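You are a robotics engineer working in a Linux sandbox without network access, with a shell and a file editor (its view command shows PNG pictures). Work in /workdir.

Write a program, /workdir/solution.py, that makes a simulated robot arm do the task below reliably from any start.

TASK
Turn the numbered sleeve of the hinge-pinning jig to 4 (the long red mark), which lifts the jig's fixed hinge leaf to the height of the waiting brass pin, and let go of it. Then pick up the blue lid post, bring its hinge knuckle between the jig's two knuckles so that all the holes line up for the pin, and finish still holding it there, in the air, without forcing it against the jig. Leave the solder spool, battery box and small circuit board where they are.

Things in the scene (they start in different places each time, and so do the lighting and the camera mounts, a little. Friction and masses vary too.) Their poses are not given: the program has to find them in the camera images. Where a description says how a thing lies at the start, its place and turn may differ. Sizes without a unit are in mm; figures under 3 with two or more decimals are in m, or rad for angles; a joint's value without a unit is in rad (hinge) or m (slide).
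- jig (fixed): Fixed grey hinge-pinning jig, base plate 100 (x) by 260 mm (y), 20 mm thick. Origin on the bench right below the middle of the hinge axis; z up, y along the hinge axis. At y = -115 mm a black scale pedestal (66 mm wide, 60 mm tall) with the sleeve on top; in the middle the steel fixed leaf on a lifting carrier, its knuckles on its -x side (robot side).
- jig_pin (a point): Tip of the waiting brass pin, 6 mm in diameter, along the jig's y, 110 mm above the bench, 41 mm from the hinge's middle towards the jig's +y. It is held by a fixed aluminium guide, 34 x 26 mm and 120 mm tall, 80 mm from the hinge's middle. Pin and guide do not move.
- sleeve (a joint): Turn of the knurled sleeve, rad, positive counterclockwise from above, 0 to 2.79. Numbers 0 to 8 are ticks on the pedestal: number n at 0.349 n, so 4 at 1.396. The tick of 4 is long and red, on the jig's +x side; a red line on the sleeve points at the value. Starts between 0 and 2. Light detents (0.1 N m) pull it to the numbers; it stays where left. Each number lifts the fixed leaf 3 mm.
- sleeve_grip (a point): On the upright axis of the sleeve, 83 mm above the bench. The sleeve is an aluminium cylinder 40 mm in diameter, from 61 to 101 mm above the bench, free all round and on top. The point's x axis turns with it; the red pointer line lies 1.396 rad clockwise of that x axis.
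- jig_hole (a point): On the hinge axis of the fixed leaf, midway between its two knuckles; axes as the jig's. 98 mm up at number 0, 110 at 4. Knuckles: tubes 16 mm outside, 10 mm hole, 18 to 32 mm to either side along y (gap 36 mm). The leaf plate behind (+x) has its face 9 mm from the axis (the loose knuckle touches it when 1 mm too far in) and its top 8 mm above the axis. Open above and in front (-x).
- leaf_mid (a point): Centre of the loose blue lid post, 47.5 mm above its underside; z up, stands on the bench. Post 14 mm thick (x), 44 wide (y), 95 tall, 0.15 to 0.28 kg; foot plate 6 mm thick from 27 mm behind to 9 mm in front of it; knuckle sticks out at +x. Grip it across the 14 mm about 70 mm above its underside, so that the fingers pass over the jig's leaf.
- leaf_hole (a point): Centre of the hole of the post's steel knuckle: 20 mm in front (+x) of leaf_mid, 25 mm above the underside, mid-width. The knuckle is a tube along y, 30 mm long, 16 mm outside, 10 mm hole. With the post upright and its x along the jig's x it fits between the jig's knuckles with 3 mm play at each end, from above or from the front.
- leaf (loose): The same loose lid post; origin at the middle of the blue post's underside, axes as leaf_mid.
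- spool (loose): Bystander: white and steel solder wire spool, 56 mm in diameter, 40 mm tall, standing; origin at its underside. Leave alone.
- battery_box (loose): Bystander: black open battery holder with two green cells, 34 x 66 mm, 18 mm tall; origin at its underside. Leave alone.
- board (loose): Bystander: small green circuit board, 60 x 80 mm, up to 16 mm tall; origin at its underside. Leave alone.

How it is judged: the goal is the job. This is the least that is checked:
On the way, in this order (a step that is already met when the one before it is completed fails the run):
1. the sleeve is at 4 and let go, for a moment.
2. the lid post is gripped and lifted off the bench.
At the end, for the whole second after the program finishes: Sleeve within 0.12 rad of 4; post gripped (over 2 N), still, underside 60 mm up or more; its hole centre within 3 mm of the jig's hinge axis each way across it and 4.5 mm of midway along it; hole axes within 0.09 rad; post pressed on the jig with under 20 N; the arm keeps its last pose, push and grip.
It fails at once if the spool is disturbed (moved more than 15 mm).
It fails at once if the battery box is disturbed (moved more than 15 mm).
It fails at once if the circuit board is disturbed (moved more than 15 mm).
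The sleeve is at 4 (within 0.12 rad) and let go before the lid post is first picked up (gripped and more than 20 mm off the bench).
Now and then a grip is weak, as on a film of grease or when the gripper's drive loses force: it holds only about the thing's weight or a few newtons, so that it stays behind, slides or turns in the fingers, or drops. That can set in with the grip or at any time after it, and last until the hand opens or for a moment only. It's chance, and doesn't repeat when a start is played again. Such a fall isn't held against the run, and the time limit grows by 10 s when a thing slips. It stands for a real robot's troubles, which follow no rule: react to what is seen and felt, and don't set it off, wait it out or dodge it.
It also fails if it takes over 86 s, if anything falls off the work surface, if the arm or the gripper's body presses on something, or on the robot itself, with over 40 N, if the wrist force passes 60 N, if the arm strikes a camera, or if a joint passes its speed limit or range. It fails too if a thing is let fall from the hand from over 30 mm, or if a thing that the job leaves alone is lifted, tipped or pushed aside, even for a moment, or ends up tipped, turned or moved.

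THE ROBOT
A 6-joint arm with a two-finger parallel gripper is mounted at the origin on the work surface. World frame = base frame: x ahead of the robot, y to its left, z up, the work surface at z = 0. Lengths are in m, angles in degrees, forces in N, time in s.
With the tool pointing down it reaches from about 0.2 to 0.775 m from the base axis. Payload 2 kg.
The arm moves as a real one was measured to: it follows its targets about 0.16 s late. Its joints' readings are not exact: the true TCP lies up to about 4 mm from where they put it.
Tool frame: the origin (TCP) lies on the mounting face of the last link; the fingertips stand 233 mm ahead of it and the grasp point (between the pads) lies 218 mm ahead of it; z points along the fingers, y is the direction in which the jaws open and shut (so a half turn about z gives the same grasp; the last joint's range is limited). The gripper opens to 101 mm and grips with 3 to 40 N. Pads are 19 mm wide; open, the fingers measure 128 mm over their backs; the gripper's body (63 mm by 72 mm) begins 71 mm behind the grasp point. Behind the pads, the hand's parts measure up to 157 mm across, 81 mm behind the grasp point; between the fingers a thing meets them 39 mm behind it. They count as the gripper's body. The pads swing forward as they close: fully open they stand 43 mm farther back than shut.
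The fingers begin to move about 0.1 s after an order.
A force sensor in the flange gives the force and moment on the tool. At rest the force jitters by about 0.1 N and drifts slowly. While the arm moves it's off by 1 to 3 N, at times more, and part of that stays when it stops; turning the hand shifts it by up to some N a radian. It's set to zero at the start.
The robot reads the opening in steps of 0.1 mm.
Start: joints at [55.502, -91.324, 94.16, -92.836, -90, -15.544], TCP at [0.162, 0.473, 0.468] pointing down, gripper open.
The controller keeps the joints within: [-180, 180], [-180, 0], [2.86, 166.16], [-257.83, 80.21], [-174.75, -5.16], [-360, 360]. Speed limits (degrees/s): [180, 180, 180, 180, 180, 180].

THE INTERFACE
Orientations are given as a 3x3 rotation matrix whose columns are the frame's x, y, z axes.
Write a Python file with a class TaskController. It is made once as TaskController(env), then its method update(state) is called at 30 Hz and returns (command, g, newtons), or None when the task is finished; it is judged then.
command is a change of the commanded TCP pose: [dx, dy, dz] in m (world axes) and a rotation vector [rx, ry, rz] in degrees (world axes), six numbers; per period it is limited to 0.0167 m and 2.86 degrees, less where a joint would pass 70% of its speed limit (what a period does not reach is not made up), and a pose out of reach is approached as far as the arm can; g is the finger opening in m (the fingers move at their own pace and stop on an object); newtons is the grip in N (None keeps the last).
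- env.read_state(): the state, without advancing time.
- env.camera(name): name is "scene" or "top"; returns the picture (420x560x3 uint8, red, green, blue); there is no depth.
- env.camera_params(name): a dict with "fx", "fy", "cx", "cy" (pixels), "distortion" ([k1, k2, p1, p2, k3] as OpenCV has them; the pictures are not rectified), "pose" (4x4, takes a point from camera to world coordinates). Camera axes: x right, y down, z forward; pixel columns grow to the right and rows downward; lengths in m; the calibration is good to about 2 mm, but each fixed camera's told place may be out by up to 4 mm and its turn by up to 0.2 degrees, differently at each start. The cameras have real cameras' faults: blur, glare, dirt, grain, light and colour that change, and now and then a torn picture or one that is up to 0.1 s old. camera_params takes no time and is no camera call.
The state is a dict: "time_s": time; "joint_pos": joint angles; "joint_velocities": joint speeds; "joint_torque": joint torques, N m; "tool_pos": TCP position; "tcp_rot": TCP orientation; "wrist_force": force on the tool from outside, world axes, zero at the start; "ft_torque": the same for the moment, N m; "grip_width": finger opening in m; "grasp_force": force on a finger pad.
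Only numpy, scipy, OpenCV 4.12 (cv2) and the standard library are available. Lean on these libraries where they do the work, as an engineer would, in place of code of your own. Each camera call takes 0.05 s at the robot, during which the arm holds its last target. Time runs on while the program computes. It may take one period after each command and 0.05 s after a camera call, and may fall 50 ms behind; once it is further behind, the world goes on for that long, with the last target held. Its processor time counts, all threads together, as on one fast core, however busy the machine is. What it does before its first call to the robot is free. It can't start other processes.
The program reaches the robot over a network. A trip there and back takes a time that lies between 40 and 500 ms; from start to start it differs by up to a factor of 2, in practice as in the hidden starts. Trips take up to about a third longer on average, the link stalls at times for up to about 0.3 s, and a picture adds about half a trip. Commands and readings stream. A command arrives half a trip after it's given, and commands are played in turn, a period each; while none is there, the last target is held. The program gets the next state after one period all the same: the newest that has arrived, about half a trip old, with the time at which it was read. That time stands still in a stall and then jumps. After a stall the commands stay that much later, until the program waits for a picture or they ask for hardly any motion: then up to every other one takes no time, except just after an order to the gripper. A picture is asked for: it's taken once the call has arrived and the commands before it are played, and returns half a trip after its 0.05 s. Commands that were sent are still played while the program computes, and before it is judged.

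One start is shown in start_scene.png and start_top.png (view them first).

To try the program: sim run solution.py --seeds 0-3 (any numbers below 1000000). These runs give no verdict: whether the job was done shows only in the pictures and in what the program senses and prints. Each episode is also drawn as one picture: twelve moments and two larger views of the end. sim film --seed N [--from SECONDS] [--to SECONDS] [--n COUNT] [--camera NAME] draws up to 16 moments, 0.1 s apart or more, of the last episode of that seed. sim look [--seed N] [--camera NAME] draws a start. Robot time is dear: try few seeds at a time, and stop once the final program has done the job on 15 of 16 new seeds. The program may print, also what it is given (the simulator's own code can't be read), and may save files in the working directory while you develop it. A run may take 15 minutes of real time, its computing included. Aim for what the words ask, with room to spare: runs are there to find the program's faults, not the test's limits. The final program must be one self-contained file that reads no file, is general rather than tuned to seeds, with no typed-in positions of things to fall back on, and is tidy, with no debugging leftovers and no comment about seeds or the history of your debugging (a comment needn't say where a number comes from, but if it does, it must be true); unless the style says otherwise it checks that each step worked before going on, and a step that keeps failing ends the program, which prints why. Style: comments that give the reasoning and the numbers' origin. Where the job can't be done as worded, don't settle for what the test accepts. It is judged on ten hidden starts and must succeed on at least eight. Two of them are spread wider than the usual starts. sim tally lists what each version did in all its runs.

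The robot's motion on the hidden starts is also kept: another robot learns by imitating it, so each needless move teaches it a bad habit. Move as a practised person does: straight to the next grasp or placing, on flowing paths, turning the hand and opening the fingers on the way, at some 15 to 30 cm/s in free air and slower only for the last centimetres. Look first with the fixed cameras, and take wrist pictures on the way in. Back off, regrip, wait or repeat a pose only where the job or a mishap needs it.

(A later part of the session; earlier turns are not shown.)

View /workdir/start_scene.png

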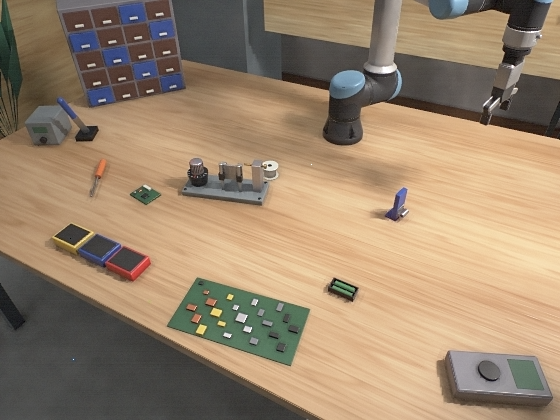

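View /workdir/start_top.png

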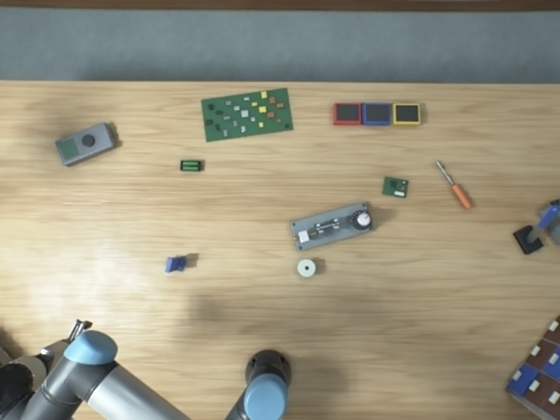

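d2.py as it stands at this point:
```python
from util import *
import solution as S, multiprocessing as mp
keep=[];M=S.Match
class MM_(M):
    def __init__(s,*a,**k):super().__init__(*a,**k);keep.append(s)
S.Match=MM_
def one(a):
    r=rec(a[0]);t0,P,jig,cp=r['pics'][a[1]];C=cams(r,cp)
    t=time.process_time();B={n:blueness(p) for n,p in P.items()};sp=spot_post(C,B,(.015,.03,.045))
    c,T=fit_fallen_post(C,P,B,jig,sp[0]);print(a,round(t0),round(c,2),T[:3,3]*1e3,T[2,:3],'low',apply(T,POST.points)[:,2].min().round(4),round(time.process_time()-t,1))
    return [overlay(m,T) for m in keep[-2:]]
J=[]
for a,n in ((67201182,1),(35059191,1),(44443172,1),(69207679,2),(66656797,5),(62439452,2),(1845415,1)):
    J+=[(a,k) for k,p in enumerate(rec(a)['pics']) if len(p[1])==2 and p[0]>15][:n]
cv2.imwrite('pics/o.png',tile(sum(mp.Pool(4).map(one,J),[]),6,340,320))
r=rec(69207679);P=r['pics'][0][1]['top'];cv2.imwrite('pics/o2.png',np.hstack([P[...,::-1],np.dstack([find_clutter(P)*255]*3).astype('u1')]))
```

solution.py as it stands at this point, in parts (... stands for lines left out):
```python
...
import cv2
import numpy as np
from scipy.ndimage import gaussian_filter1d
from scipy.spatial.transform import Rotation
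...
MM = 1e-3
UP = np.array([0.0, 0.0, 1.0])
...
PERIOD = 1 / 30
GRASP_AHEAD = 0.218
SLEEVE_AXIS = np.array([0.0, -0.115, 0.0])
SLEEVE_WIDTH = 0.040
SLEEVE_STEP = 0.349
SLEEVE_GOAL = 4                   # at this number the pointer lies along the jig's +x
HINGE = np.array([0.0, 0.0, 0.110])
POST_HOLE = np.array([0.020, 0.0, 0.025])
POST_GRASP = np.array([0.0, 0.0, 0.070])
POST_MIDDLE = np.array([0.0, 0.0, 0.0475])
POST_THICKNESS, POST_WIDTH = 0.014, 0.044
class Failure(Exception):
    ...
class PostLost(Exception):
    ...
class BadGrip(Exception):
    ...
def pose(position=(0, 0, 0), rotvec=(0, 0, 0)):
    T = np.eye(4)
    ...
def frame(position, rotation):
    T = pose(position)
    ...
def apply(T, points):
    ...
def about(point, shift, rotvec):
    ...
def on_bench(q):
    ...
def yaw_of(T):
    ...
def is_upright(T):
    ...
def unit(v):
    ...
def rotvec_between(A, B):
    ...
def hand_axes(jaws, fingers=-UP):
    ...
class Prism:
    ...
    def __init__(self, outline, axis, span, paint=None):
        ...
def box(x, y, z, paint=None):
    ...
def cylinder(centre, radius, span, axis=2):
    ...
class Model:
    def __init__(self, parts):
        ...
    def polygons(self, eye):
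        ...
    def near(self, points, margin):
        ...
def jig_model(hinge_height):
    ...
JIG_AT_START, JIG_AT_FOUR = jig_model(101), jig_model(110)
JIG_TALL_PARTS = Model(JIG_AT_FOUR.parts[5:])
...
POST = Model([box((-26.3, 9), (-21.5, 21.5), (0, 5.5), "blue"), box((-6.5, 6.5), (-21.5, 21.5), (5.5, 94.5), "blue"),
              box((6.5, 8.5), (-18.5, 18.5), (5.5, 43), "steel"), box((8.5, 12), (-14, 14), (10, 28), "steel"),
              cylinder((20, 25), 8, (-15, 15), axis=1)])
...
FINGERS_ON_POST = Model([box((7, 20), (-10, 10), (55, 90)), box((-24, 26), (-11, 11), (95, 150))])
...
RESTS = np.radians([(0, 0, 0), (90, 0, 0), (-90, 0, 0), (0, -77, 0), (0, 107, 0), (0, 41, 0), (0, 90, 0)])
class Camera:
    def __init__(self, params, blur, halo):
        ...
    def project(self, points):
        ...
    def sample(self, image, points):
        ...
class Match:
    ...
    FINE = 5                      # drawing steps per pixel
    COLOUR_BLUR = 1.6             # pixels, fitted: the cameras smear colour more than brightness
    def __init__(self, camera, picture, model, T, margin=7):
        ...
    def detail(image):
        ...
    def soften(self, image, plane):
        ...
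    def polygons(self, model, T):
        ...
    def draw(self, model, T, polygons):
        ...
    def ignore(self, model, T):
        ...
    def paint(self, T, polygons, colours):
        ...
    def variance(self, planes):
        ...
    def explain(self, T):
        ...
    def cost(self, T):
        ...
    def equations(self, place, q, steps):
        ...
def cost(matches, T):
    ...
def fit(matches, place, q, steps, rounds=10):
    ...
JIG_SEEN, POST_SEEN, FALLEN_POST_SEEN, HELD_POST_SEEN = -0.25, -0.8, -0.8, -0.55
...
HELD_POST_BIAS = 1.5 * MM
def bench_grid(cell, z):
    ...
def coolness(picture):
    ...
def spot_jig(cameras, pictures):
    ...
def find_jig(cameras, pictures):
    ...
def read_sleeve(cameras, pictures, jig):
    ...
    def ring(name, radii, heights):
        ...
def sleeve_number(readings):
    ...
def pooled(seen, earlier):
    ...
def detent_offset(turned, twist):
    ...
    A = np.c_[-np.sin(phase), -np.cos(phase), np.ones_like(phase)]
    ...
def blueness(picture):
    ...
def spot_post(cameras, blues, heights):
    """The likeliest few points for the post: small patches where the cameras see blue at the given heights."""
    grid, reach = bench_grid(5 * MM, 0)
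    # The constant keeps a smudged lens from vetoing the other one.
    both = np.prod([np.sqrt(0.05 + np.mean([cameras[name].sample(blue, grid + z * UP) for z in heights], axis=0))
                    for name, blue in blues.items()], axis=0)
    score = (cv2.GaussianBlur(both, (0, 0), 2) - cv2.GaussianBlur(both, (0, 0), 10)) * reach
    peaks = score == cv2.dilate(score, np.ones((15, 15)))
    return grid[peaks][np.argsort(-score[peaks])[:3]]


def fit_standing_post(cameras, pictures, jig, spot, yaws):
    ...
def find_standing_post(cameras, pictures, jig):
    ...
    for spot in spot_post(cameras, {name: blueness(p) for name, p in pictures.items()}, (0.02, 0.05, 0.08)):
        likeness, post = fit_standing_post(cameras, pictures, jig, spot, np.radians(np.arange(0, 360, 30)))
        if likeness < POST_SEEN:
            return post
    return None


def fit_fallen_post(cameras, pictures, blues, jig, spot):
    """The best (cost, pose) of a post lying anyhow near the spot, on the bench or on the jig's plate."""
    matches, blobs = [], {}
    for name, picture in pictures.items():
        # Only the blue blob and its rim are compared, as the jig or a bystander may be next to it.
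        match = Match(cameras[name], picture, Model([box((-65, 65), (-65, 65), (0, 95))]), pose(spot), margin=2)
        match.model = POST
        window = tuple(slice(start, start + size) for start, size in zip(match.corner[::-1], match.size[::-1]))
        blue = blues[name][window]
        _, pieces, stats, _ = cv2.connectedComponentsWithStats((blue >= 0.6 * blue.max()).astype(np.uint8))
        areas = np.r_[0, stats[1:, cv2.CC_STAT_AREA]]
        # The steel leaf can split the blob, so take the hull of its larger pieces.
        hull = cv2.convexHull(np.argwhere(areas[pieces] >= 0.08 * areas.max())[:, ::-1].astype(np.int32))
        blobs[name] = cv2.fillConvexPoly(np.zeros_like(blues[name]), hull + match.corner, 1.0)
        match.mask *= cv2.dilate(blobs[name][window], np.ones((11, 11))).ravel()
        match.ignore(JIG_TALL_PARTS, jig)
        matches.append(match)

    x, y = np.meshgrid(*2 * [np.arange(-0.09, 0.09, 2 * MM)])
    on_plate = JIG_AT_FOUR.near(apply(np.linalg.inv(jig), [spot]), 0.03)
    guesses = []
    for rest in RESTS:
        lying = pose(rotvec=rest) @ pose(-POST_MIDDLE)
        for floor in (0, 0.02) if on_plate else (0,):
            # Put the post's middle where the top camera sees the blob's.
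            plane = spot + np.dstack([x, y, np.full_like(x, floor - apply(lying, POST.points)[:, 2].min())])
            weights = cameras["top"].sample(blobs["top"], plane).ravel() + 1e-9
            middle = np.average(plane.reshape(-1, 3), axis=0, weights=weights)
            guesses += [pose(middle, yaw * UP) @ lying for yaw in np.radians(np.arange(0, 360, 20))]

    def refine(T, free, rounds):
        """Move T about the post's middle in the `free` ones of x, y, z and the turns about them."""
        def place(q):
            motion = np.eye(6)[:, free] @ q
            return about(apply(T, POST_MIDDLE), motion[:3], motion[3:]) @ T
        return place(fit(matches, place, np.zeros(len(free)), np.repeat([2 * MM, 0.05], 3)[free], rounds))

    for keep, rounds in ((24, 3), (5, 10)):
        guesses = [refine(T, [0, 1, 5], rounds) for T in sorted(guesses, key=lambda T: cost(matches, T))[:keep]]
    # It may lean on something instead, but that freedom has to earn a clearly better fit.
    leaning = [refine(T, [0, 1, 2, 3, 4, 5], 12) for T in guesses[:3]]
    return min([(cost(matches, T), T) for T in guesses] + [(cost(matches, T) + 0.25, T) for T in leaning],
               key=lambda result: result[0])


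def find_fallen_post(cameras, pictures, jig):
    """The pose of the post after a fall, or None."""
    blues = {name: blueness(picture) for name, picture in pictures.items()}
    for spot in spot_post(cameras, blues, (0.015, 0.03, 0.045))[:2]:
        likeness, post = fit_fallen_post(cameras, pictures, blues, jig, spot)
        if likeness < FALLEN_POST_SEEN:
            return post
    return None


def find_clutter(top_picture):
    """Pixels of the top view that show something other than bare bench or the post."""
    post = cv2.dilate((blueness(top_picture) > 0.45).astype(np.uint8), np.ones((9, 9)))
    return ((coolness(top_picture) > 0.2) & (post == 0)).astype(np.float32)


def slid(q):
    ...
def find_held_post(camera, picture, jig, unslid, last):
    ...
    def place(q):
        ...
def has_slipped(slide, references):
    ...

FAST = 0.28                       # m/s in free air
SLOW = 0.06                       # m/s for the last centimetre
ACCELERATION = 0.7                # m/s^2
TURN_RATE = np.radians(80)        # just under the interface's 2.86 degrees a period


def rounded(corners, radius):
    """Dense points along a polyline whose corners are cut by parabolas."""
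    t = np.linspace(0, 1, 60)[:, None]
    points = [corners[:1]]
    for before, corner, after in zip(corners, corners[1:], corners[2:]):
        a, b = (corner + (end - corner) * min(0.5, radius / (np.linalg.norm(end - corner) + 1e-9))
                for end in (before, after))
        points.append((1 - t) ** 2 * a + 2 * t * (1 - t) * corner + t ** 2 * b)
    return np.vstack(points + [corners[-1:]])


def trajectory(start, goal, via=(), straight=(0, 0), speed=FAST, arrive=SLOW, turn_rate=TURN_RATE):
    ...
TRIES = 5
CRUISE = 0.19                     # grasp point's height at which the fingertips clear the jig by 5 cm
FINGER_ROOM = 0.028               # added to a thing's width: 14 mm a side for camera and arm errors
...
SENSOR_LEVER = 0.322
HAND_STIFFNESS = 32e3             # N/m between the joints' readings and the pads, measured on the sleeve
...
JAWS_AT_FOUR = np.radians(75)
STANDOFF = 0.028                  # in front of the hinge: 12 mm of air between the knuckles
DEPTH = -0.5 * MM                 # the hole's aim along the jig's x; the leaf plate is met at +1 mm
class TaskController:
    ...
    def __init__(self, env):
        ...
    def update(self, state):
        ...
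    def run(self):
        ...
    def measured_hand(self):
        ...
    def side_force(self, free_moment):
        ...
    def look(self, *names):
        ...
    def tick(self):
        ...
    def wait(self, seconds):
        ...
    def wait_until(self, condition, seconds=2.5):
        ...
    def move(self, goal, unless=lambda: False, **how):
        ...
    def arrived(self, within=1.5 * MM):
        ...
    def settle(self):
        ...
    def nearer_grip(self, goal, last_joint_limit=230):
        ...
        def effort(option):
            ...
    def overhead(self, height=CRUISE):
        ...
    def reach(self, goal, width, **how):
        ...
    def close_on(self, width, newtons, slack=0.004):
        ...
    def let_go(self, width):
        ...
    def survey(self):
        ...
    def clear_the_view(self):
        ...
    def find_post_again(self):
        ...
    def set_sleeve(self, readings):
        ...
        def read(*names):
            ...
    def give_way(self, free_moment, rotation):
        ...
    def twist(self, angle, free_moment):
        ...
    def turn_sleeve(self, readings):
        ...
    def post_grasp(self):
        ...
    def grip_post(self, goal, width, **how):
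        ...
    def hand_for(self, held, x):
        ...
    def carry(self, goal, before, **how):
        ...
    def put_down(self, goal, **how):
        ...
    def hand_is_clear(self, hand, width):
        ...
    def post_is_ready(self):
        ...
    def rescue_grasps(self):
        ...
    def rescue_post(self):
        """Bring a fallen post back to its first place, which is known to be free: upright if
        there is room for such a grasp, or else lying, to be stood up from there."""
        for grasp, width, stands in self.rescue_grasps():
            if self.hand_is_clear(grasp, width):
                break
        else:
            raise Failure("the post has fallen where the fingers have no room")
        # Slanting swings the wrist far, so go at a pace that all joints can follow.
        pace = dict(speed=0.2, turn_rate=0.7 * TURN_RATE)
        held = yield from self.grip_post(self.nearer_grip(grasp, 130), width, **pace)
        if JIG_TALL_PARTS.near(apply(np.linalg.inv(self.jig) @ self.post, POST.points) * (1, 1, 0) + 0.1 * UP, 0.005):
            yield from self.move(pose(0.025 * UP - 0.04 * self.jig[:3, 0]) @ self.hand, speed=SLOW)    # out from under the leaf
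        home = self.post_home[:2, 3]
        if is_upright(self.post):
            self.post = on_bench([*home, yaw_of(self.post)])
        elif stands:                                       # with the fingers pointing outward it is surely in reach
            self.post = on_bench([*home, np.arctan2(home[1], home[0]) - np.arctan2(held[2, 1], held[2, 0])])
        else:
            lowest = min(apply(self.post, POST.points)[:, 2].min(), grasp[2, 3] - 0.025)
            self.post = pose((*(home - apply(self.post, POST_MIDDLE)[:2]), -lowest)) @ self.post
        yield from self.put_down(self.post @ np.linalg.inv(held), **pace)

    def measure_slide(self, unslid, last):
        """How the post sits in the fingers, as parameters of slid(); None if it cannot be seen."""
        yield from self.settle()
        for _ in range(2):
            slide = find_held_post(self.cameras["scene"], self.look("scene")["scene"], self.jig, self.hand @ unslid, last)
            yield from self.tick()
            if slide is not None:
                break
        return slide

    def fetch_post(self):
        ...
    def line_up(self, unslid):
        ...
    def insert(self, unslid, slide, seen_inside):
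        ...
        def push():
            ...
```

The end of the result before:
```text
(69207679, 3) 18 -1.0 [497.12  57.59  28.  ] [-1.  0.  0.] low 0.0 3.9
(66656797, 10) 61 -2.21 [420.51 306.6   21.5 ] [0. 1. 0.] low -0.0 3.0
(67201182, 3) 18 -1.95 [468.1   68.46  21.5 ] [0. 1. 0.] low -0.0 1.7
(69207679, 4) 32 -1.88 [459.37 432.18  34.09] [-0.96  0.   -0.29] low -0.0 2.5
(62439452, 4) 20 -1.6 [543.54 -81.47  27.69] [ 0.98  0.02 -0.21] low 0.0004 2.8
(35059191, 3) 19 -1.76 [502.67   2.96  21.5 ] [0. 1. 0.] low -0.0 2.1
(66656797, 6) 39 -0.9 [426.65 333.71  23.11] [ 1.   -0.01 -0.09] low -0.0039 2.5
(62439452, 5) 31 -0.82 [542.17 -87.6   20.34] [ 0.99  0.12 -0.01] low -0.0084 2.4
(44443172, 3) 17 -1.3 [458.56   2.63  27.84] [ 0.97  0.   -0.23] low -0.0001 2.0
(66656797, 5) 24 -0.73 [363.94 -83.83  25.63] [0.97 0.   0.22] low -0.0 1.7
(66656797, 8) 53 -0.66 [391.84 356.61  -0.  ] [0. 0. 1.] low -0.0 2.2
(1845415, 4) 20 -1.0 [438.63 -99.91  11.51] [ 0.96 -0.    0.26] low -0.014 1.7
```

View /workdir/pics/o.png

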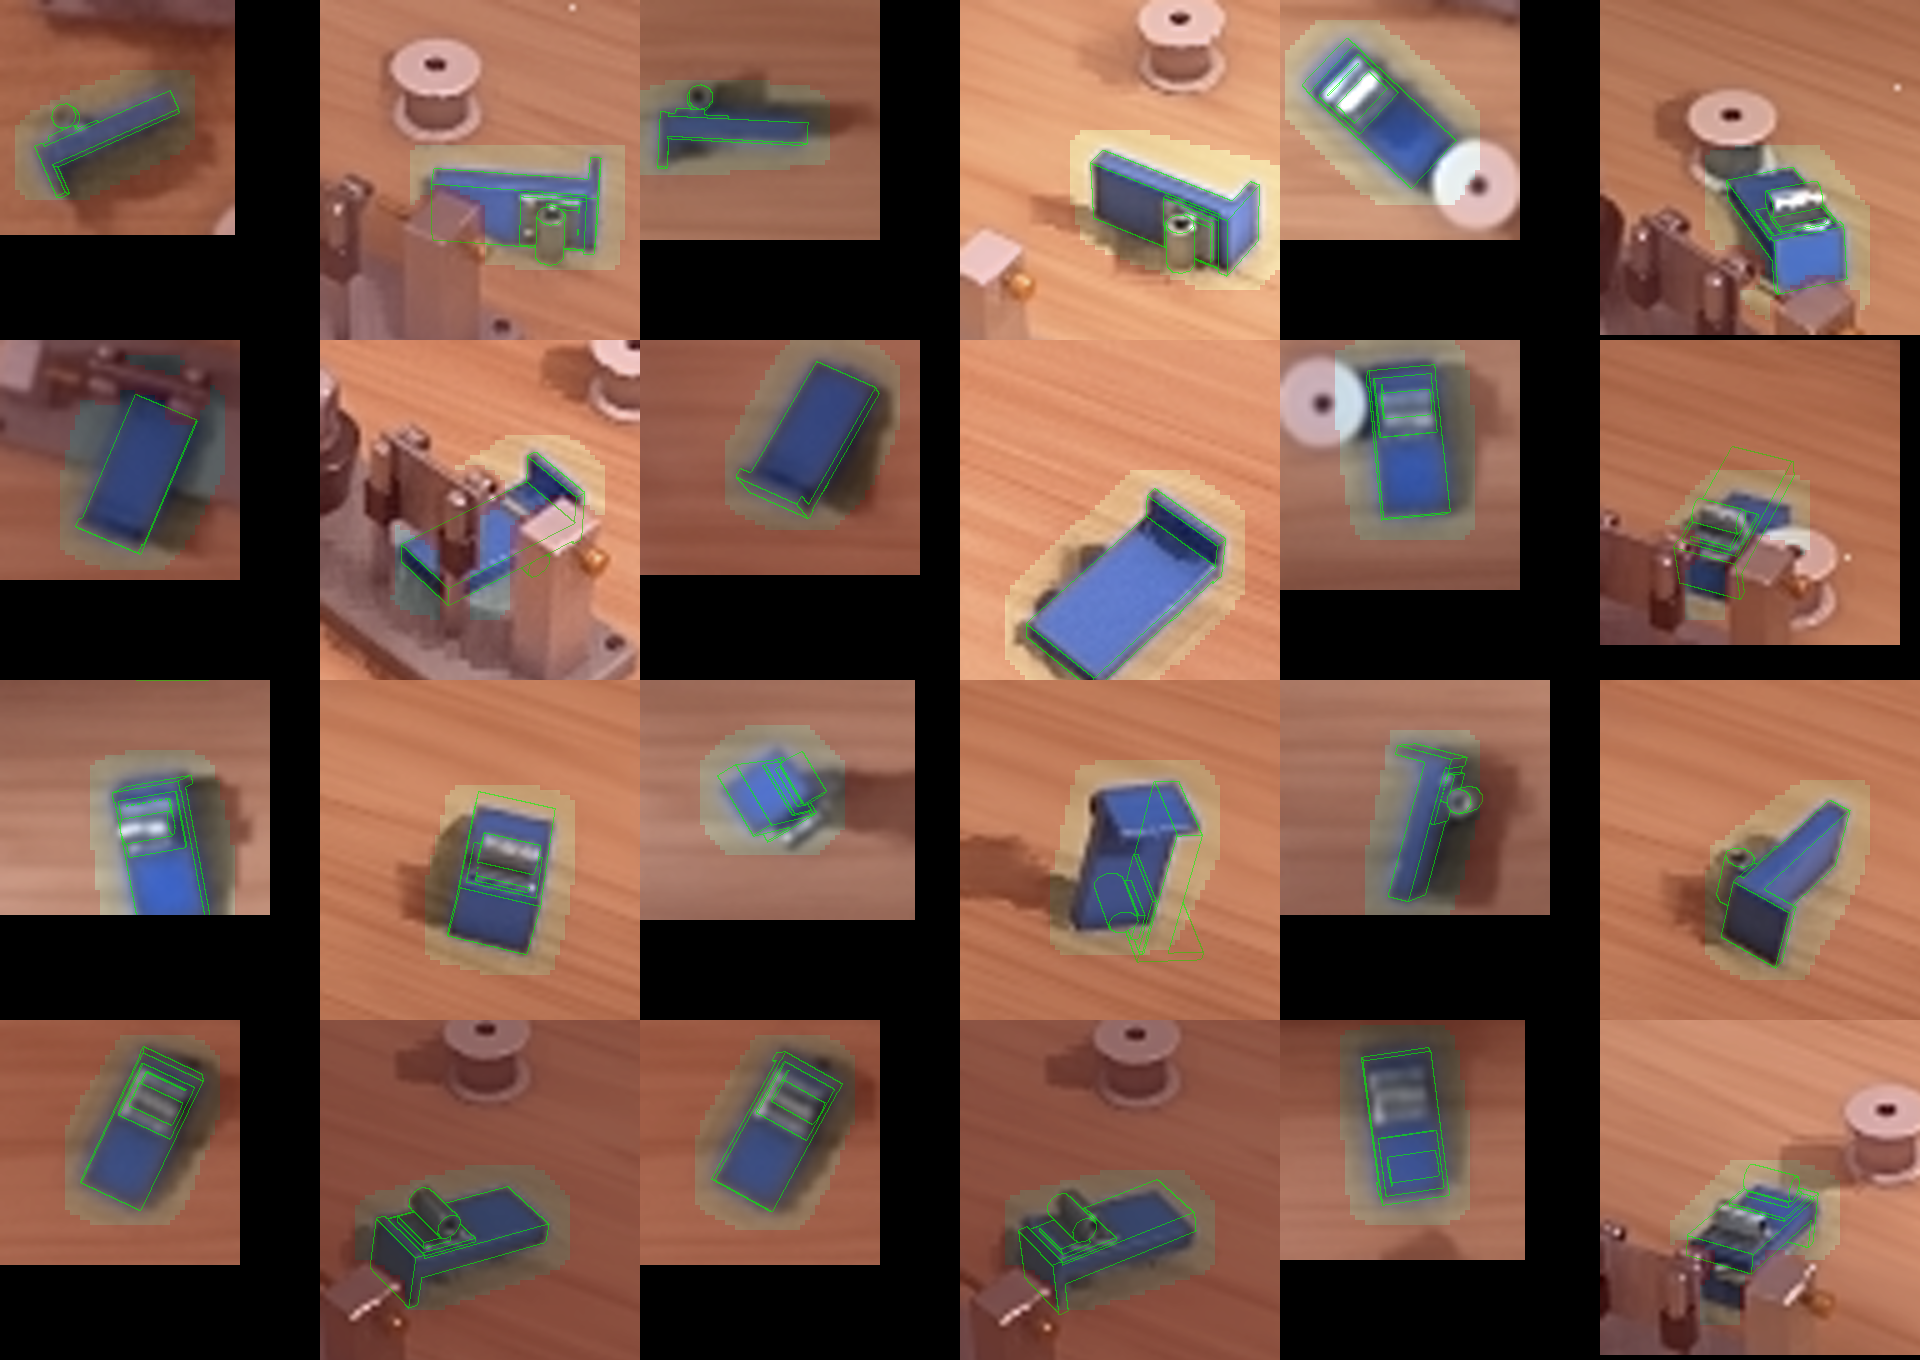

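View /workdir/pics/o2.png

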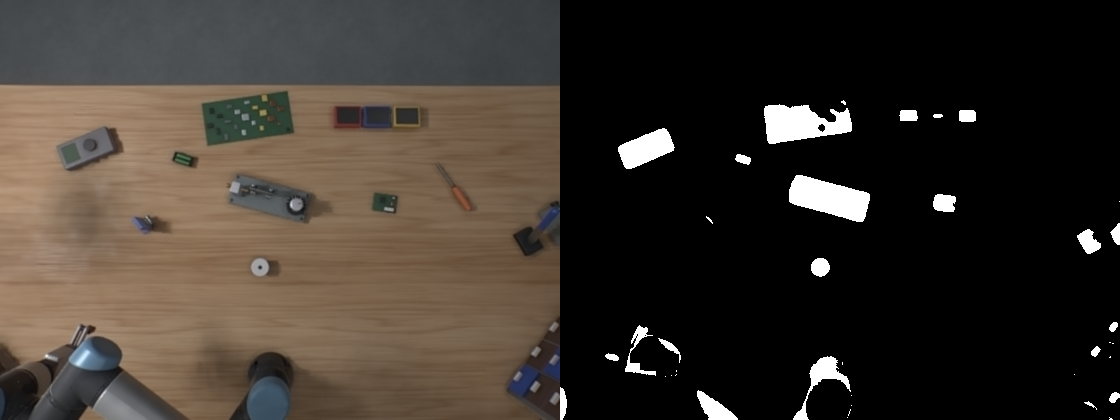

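```bash
cd /workdir; python3 - <<'E'
s=open('solution.py').read()
def rep(a,b):
    global s
    assert s.count(a)==1,a
    s=s.replace(a,b)
def between(a,b,new):
    global s
    i=s.index(a);j=s.index(b,i) if b else len(s)
    s=s[:i]+new+s[j:]
between("def fit_fallen_post","def find_fallen_post",'''class BlobMatch(Match):
    """A Match of the post that looks only at the blue blob near a spot and at the blob's rim,
    since after a fall the jig or a bystander may be right beside it."""

    def __init__(self, camera, picture, blue, jig, spot):
        super().__init__(camera, picture, Model([box((-80, 80), (-80, 80), (0, 95))]), pose(spot), margin=2)
        self.model = POST
        self.ignore(JIG_TALL_PARTS, jig)
        self.visible = self.mask.copy()
        (u, v), (w, h) = self.corner, self.size
        blue = blue[v:v + h, u:u + w] / (blue[v:v + h, u:u + w].max() + 1e-6)
        self.blue = np.clip(2.5 * blue - 1, 0, 1).ravel()
        _, pieces, stats, _ = cv2.connectedComponentsWithStats((blue >= 0.6 * blue.max()).astype(np.uint8))
        areas = np.r_[0, stats[1:, cv2.CC_STAT_AREA]]
        # The steel leaf can split the blob, so take the hull of its larger pieces.
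        hull = cv2.convexHull(np.argwhere(areas[pieces] >= 0.08 * areas.max())[:, ::-1].astype(np.int32))
        self.hull = cv2.fillConvexPoly(np.zeros(picture.shape[:2], np.float32), hull + self.corner, 1.0)
        self.mask *= cv2.dilate(self.hull[v:v + h, u:u + w], np.ones((11, 11))).ravel()

    def misplaced_blue(self, T):
        """0 if the post's blue parts at pose T cover just the blob, 1 if they miss it. This is
        coarser than cost(), but it tells the post's ends apart, and from further off."""
        blue_faces = [(int(face[0] < POST.starts[2]), face) for _, face in self.polygons(POST, T)]
        drawn = self.draw(POST, T, blue_faces)[self.FINE // 2::self.FINE, self.FINE // 2::self.FINE].ravel()
        return np.abs(drawn - self.blue) @ self.visible / ((drawn + self.blue) @ self.visible + 1)


def fit_fallen_post(cameras, pictures, blues, jig, spot):
    """The best (cost, pose) of a post lying anyhow near the spot, on the bench or on the jig's plate."""
    matches = [BlobMatch(cameras[name], pictures[name], blues[name], jig, spot) for name in ("top", "scene")]
    x, y = np.meshgrid(*2 * [np.arange(-0.1, 0.1, 2 * MM)])
    on_plate = JIG_AT_FOUR.near(apply(np.linalg.inv(jig), [spot]), 0.03)
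    guesses = []
    for rest in RESTS:
        for floor in (0, 0.02) if on_plate else (0,):
            lying = pose(rotvec=rest) @ pose(-POST_MIDDLE)
            # Put the post's middle about where the top camera sees the blob's.
            plane = spot + np.dstack([x, y, np.full_like(x, floor - apply(lying, POST.points)[:, 2].min())])
            middle = np.average(plane.reshape(-1, 3), 0, cameras["top"].sample(matches[0].hull, plane).ravel() + 1e-9)
            guesses += [pose(middle, yaw * UP) @ pose(along * lying[:3, 2] * (1, 1, 0)) @ lying
                        for yaw in np.radians(np.arange(0, 360, 15)) for along in (0, 0.007)]

    def outline(T):
        return np.mean([match.misplaced_blue(T) for match in matches])

    def score(T):
        return cost(matches, T) + 2 * outline(T)

    def refine(T, free, rounds):
        """Move T about the post's middle in the `free` ones of x, y, z and the turns about them."""
        def place(q):
            motion = np.eye(6)[:, free] @ q
            return about(apply(T, POST_MIDDLE), motion[:3], motion[3:]) @ T
        return place(fit(matches, place, np.zeros(len(free)), np.repeat([2 * MM, 0.05], 3)[free], rounds))

    for rank, keep, rounds in ((outline, 16, 4), (score, 4, 10)):
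        guesses = [refine(T, [0, 1, 5], rounds) for T in sorted(guesses, key=rank)[:keep]]
    # It may lean on something instead, but that freedom has to earn a clearly better fit.
    leaning = [refine(T, [0, 1, 2, 3, 4, 5], 12) for T in guesses[:2]]
    _, best = min([(score(T), T) for T in guesses] + [(score(T) + 0.25, T) for T in leaning], key=lambda pair: pair[0])
    return cost(matches, best), best


''')
rep("np.ones((9, 9)))\n    return ((coolness","np.ones((15, 15)))\n    return ((coolness")
rep('''        for grasp, width, stands in self.rescue_grasps():
            if self.hand_is_clear(grasp, width):''','''        for grasp, width, stands in self.rescue_grasps():
            if wrist_has_room(grasp) and self.hand_is_clear(grasp, width):''')
between("        home = self.post_home[:2, 3]\n","    def measure_slide",'''        home = self.post_home[:2, 3]
        turns = [on_bench([*home, yaw]) for yaw in np.radians(np.arange(0, 360, 15))]
        if stands:
            places = turns
        else:
            # As it lay, but crosswise to the arm, so that the hand can slant along it next time.
            lowest = min(apply(self.post, POST.points)[:, 2].min(), grasp[2, 3] - 0.025)
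            lying = pose(-np.r_[apply(self.post, POST_MIDDLE)[:2], lowest]) @ self.post
            places = [place for place in (T @ lying for T in turns) if abs(place[:2, 2] @ unit(home)) < 0.3]

        def effort(place):
            goal = place @ np.linalg.inv(held)
            on_the_way = trajectory(self.hand, goal)[::10] + [goal]
            return not all(map(wrist_has_room, on_the_way)), np.linalg.norm(rotvec_between(self.hand, goal))

        self.post = min(places, key=effort)
        yield from self.put_down(self.post @ np.linalg.inv(held), **pace)

''')
rep('''def rounded(''','''def wrist_has_room(hand):
    """Whether the wrist, about 0.1 m behind the TCP, is neither folded up against the arm nor out of
    reach. The elbow was seen at 156 degrees, of the 166 allowed, with the wrist 0.27 m from the base."""
    return 0.27 < np.linalg.norm(apply(hand, -(GRASP_AHEAD + 0.1) * UP)[:2]) < 0.775


def rounded(''')
open('solution.py','w').write(s)
s=open('d2.py').read()
s=s.replace("M=S.Match","M=S.BlobMatch").replace("S.Match=MM_","S.BlobMatch=MM_")
open('d2.py','w').write(s)
E
OPENBLAS_NUM_THREADS=1 python3 d2.py
```

View /workdir/pics/o.png

```text
(69207679, 3) 18 -1.0 [497.27  57.55  28.  ] [-1.  0.  0.] low 0.0 3.2
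(66656797, 6) 39 -0.77 [426.89 332.16  34.09] [-0.96  0.   -0.29] low -0.0 2.9
(44443172, 3) 17 -1.18 [459.01   3.3   27.58] [ 1.    0.05 -0.06] low 0.0 3.7
(66656797, 8) 53 -0.46 [392.36 354.09  -0.  ] [0. 0. 1.] low -0.0 3.1
(67201182, 3) 18 -1.95 [468.21  68.57  21.5 ] [0. 1. 0.] low -0.0 1.9
(66656797, 5) 24 -0.91 [363.   -85.21  19.14] [-0.99  0.03 -0.13] low -0.0123 2.1
(62439452, 4) 20 -0.79 [543.5  -79.05  34.09] [-0.96  0.   -0.29] low -0.0 2.1
(1845415, 4) 20 -0.85 [527.42 -84.91  34.09] [-0.96  0.   -0.29] low -0.0 1.9
(35059191, 3) 19 -1.75 [502.69   2.99  21.5 ] [0. 1. 0.] low -0.0 1.8
(69207679, 4) 32 -1.89 [459.34 432.16  34.09] [-0.96  0.   -0.29] low -0.0 2.1
(66656797, 10) 61 -2.18 [420.42 306.54  21.5 ] [0. 1. 0.] low -0.0 2.0
(62439452, 5) 31 -0.81 [542.05 -84.1   34.09] [-0.96  0.   -0.29] low -0.0 2.7
```

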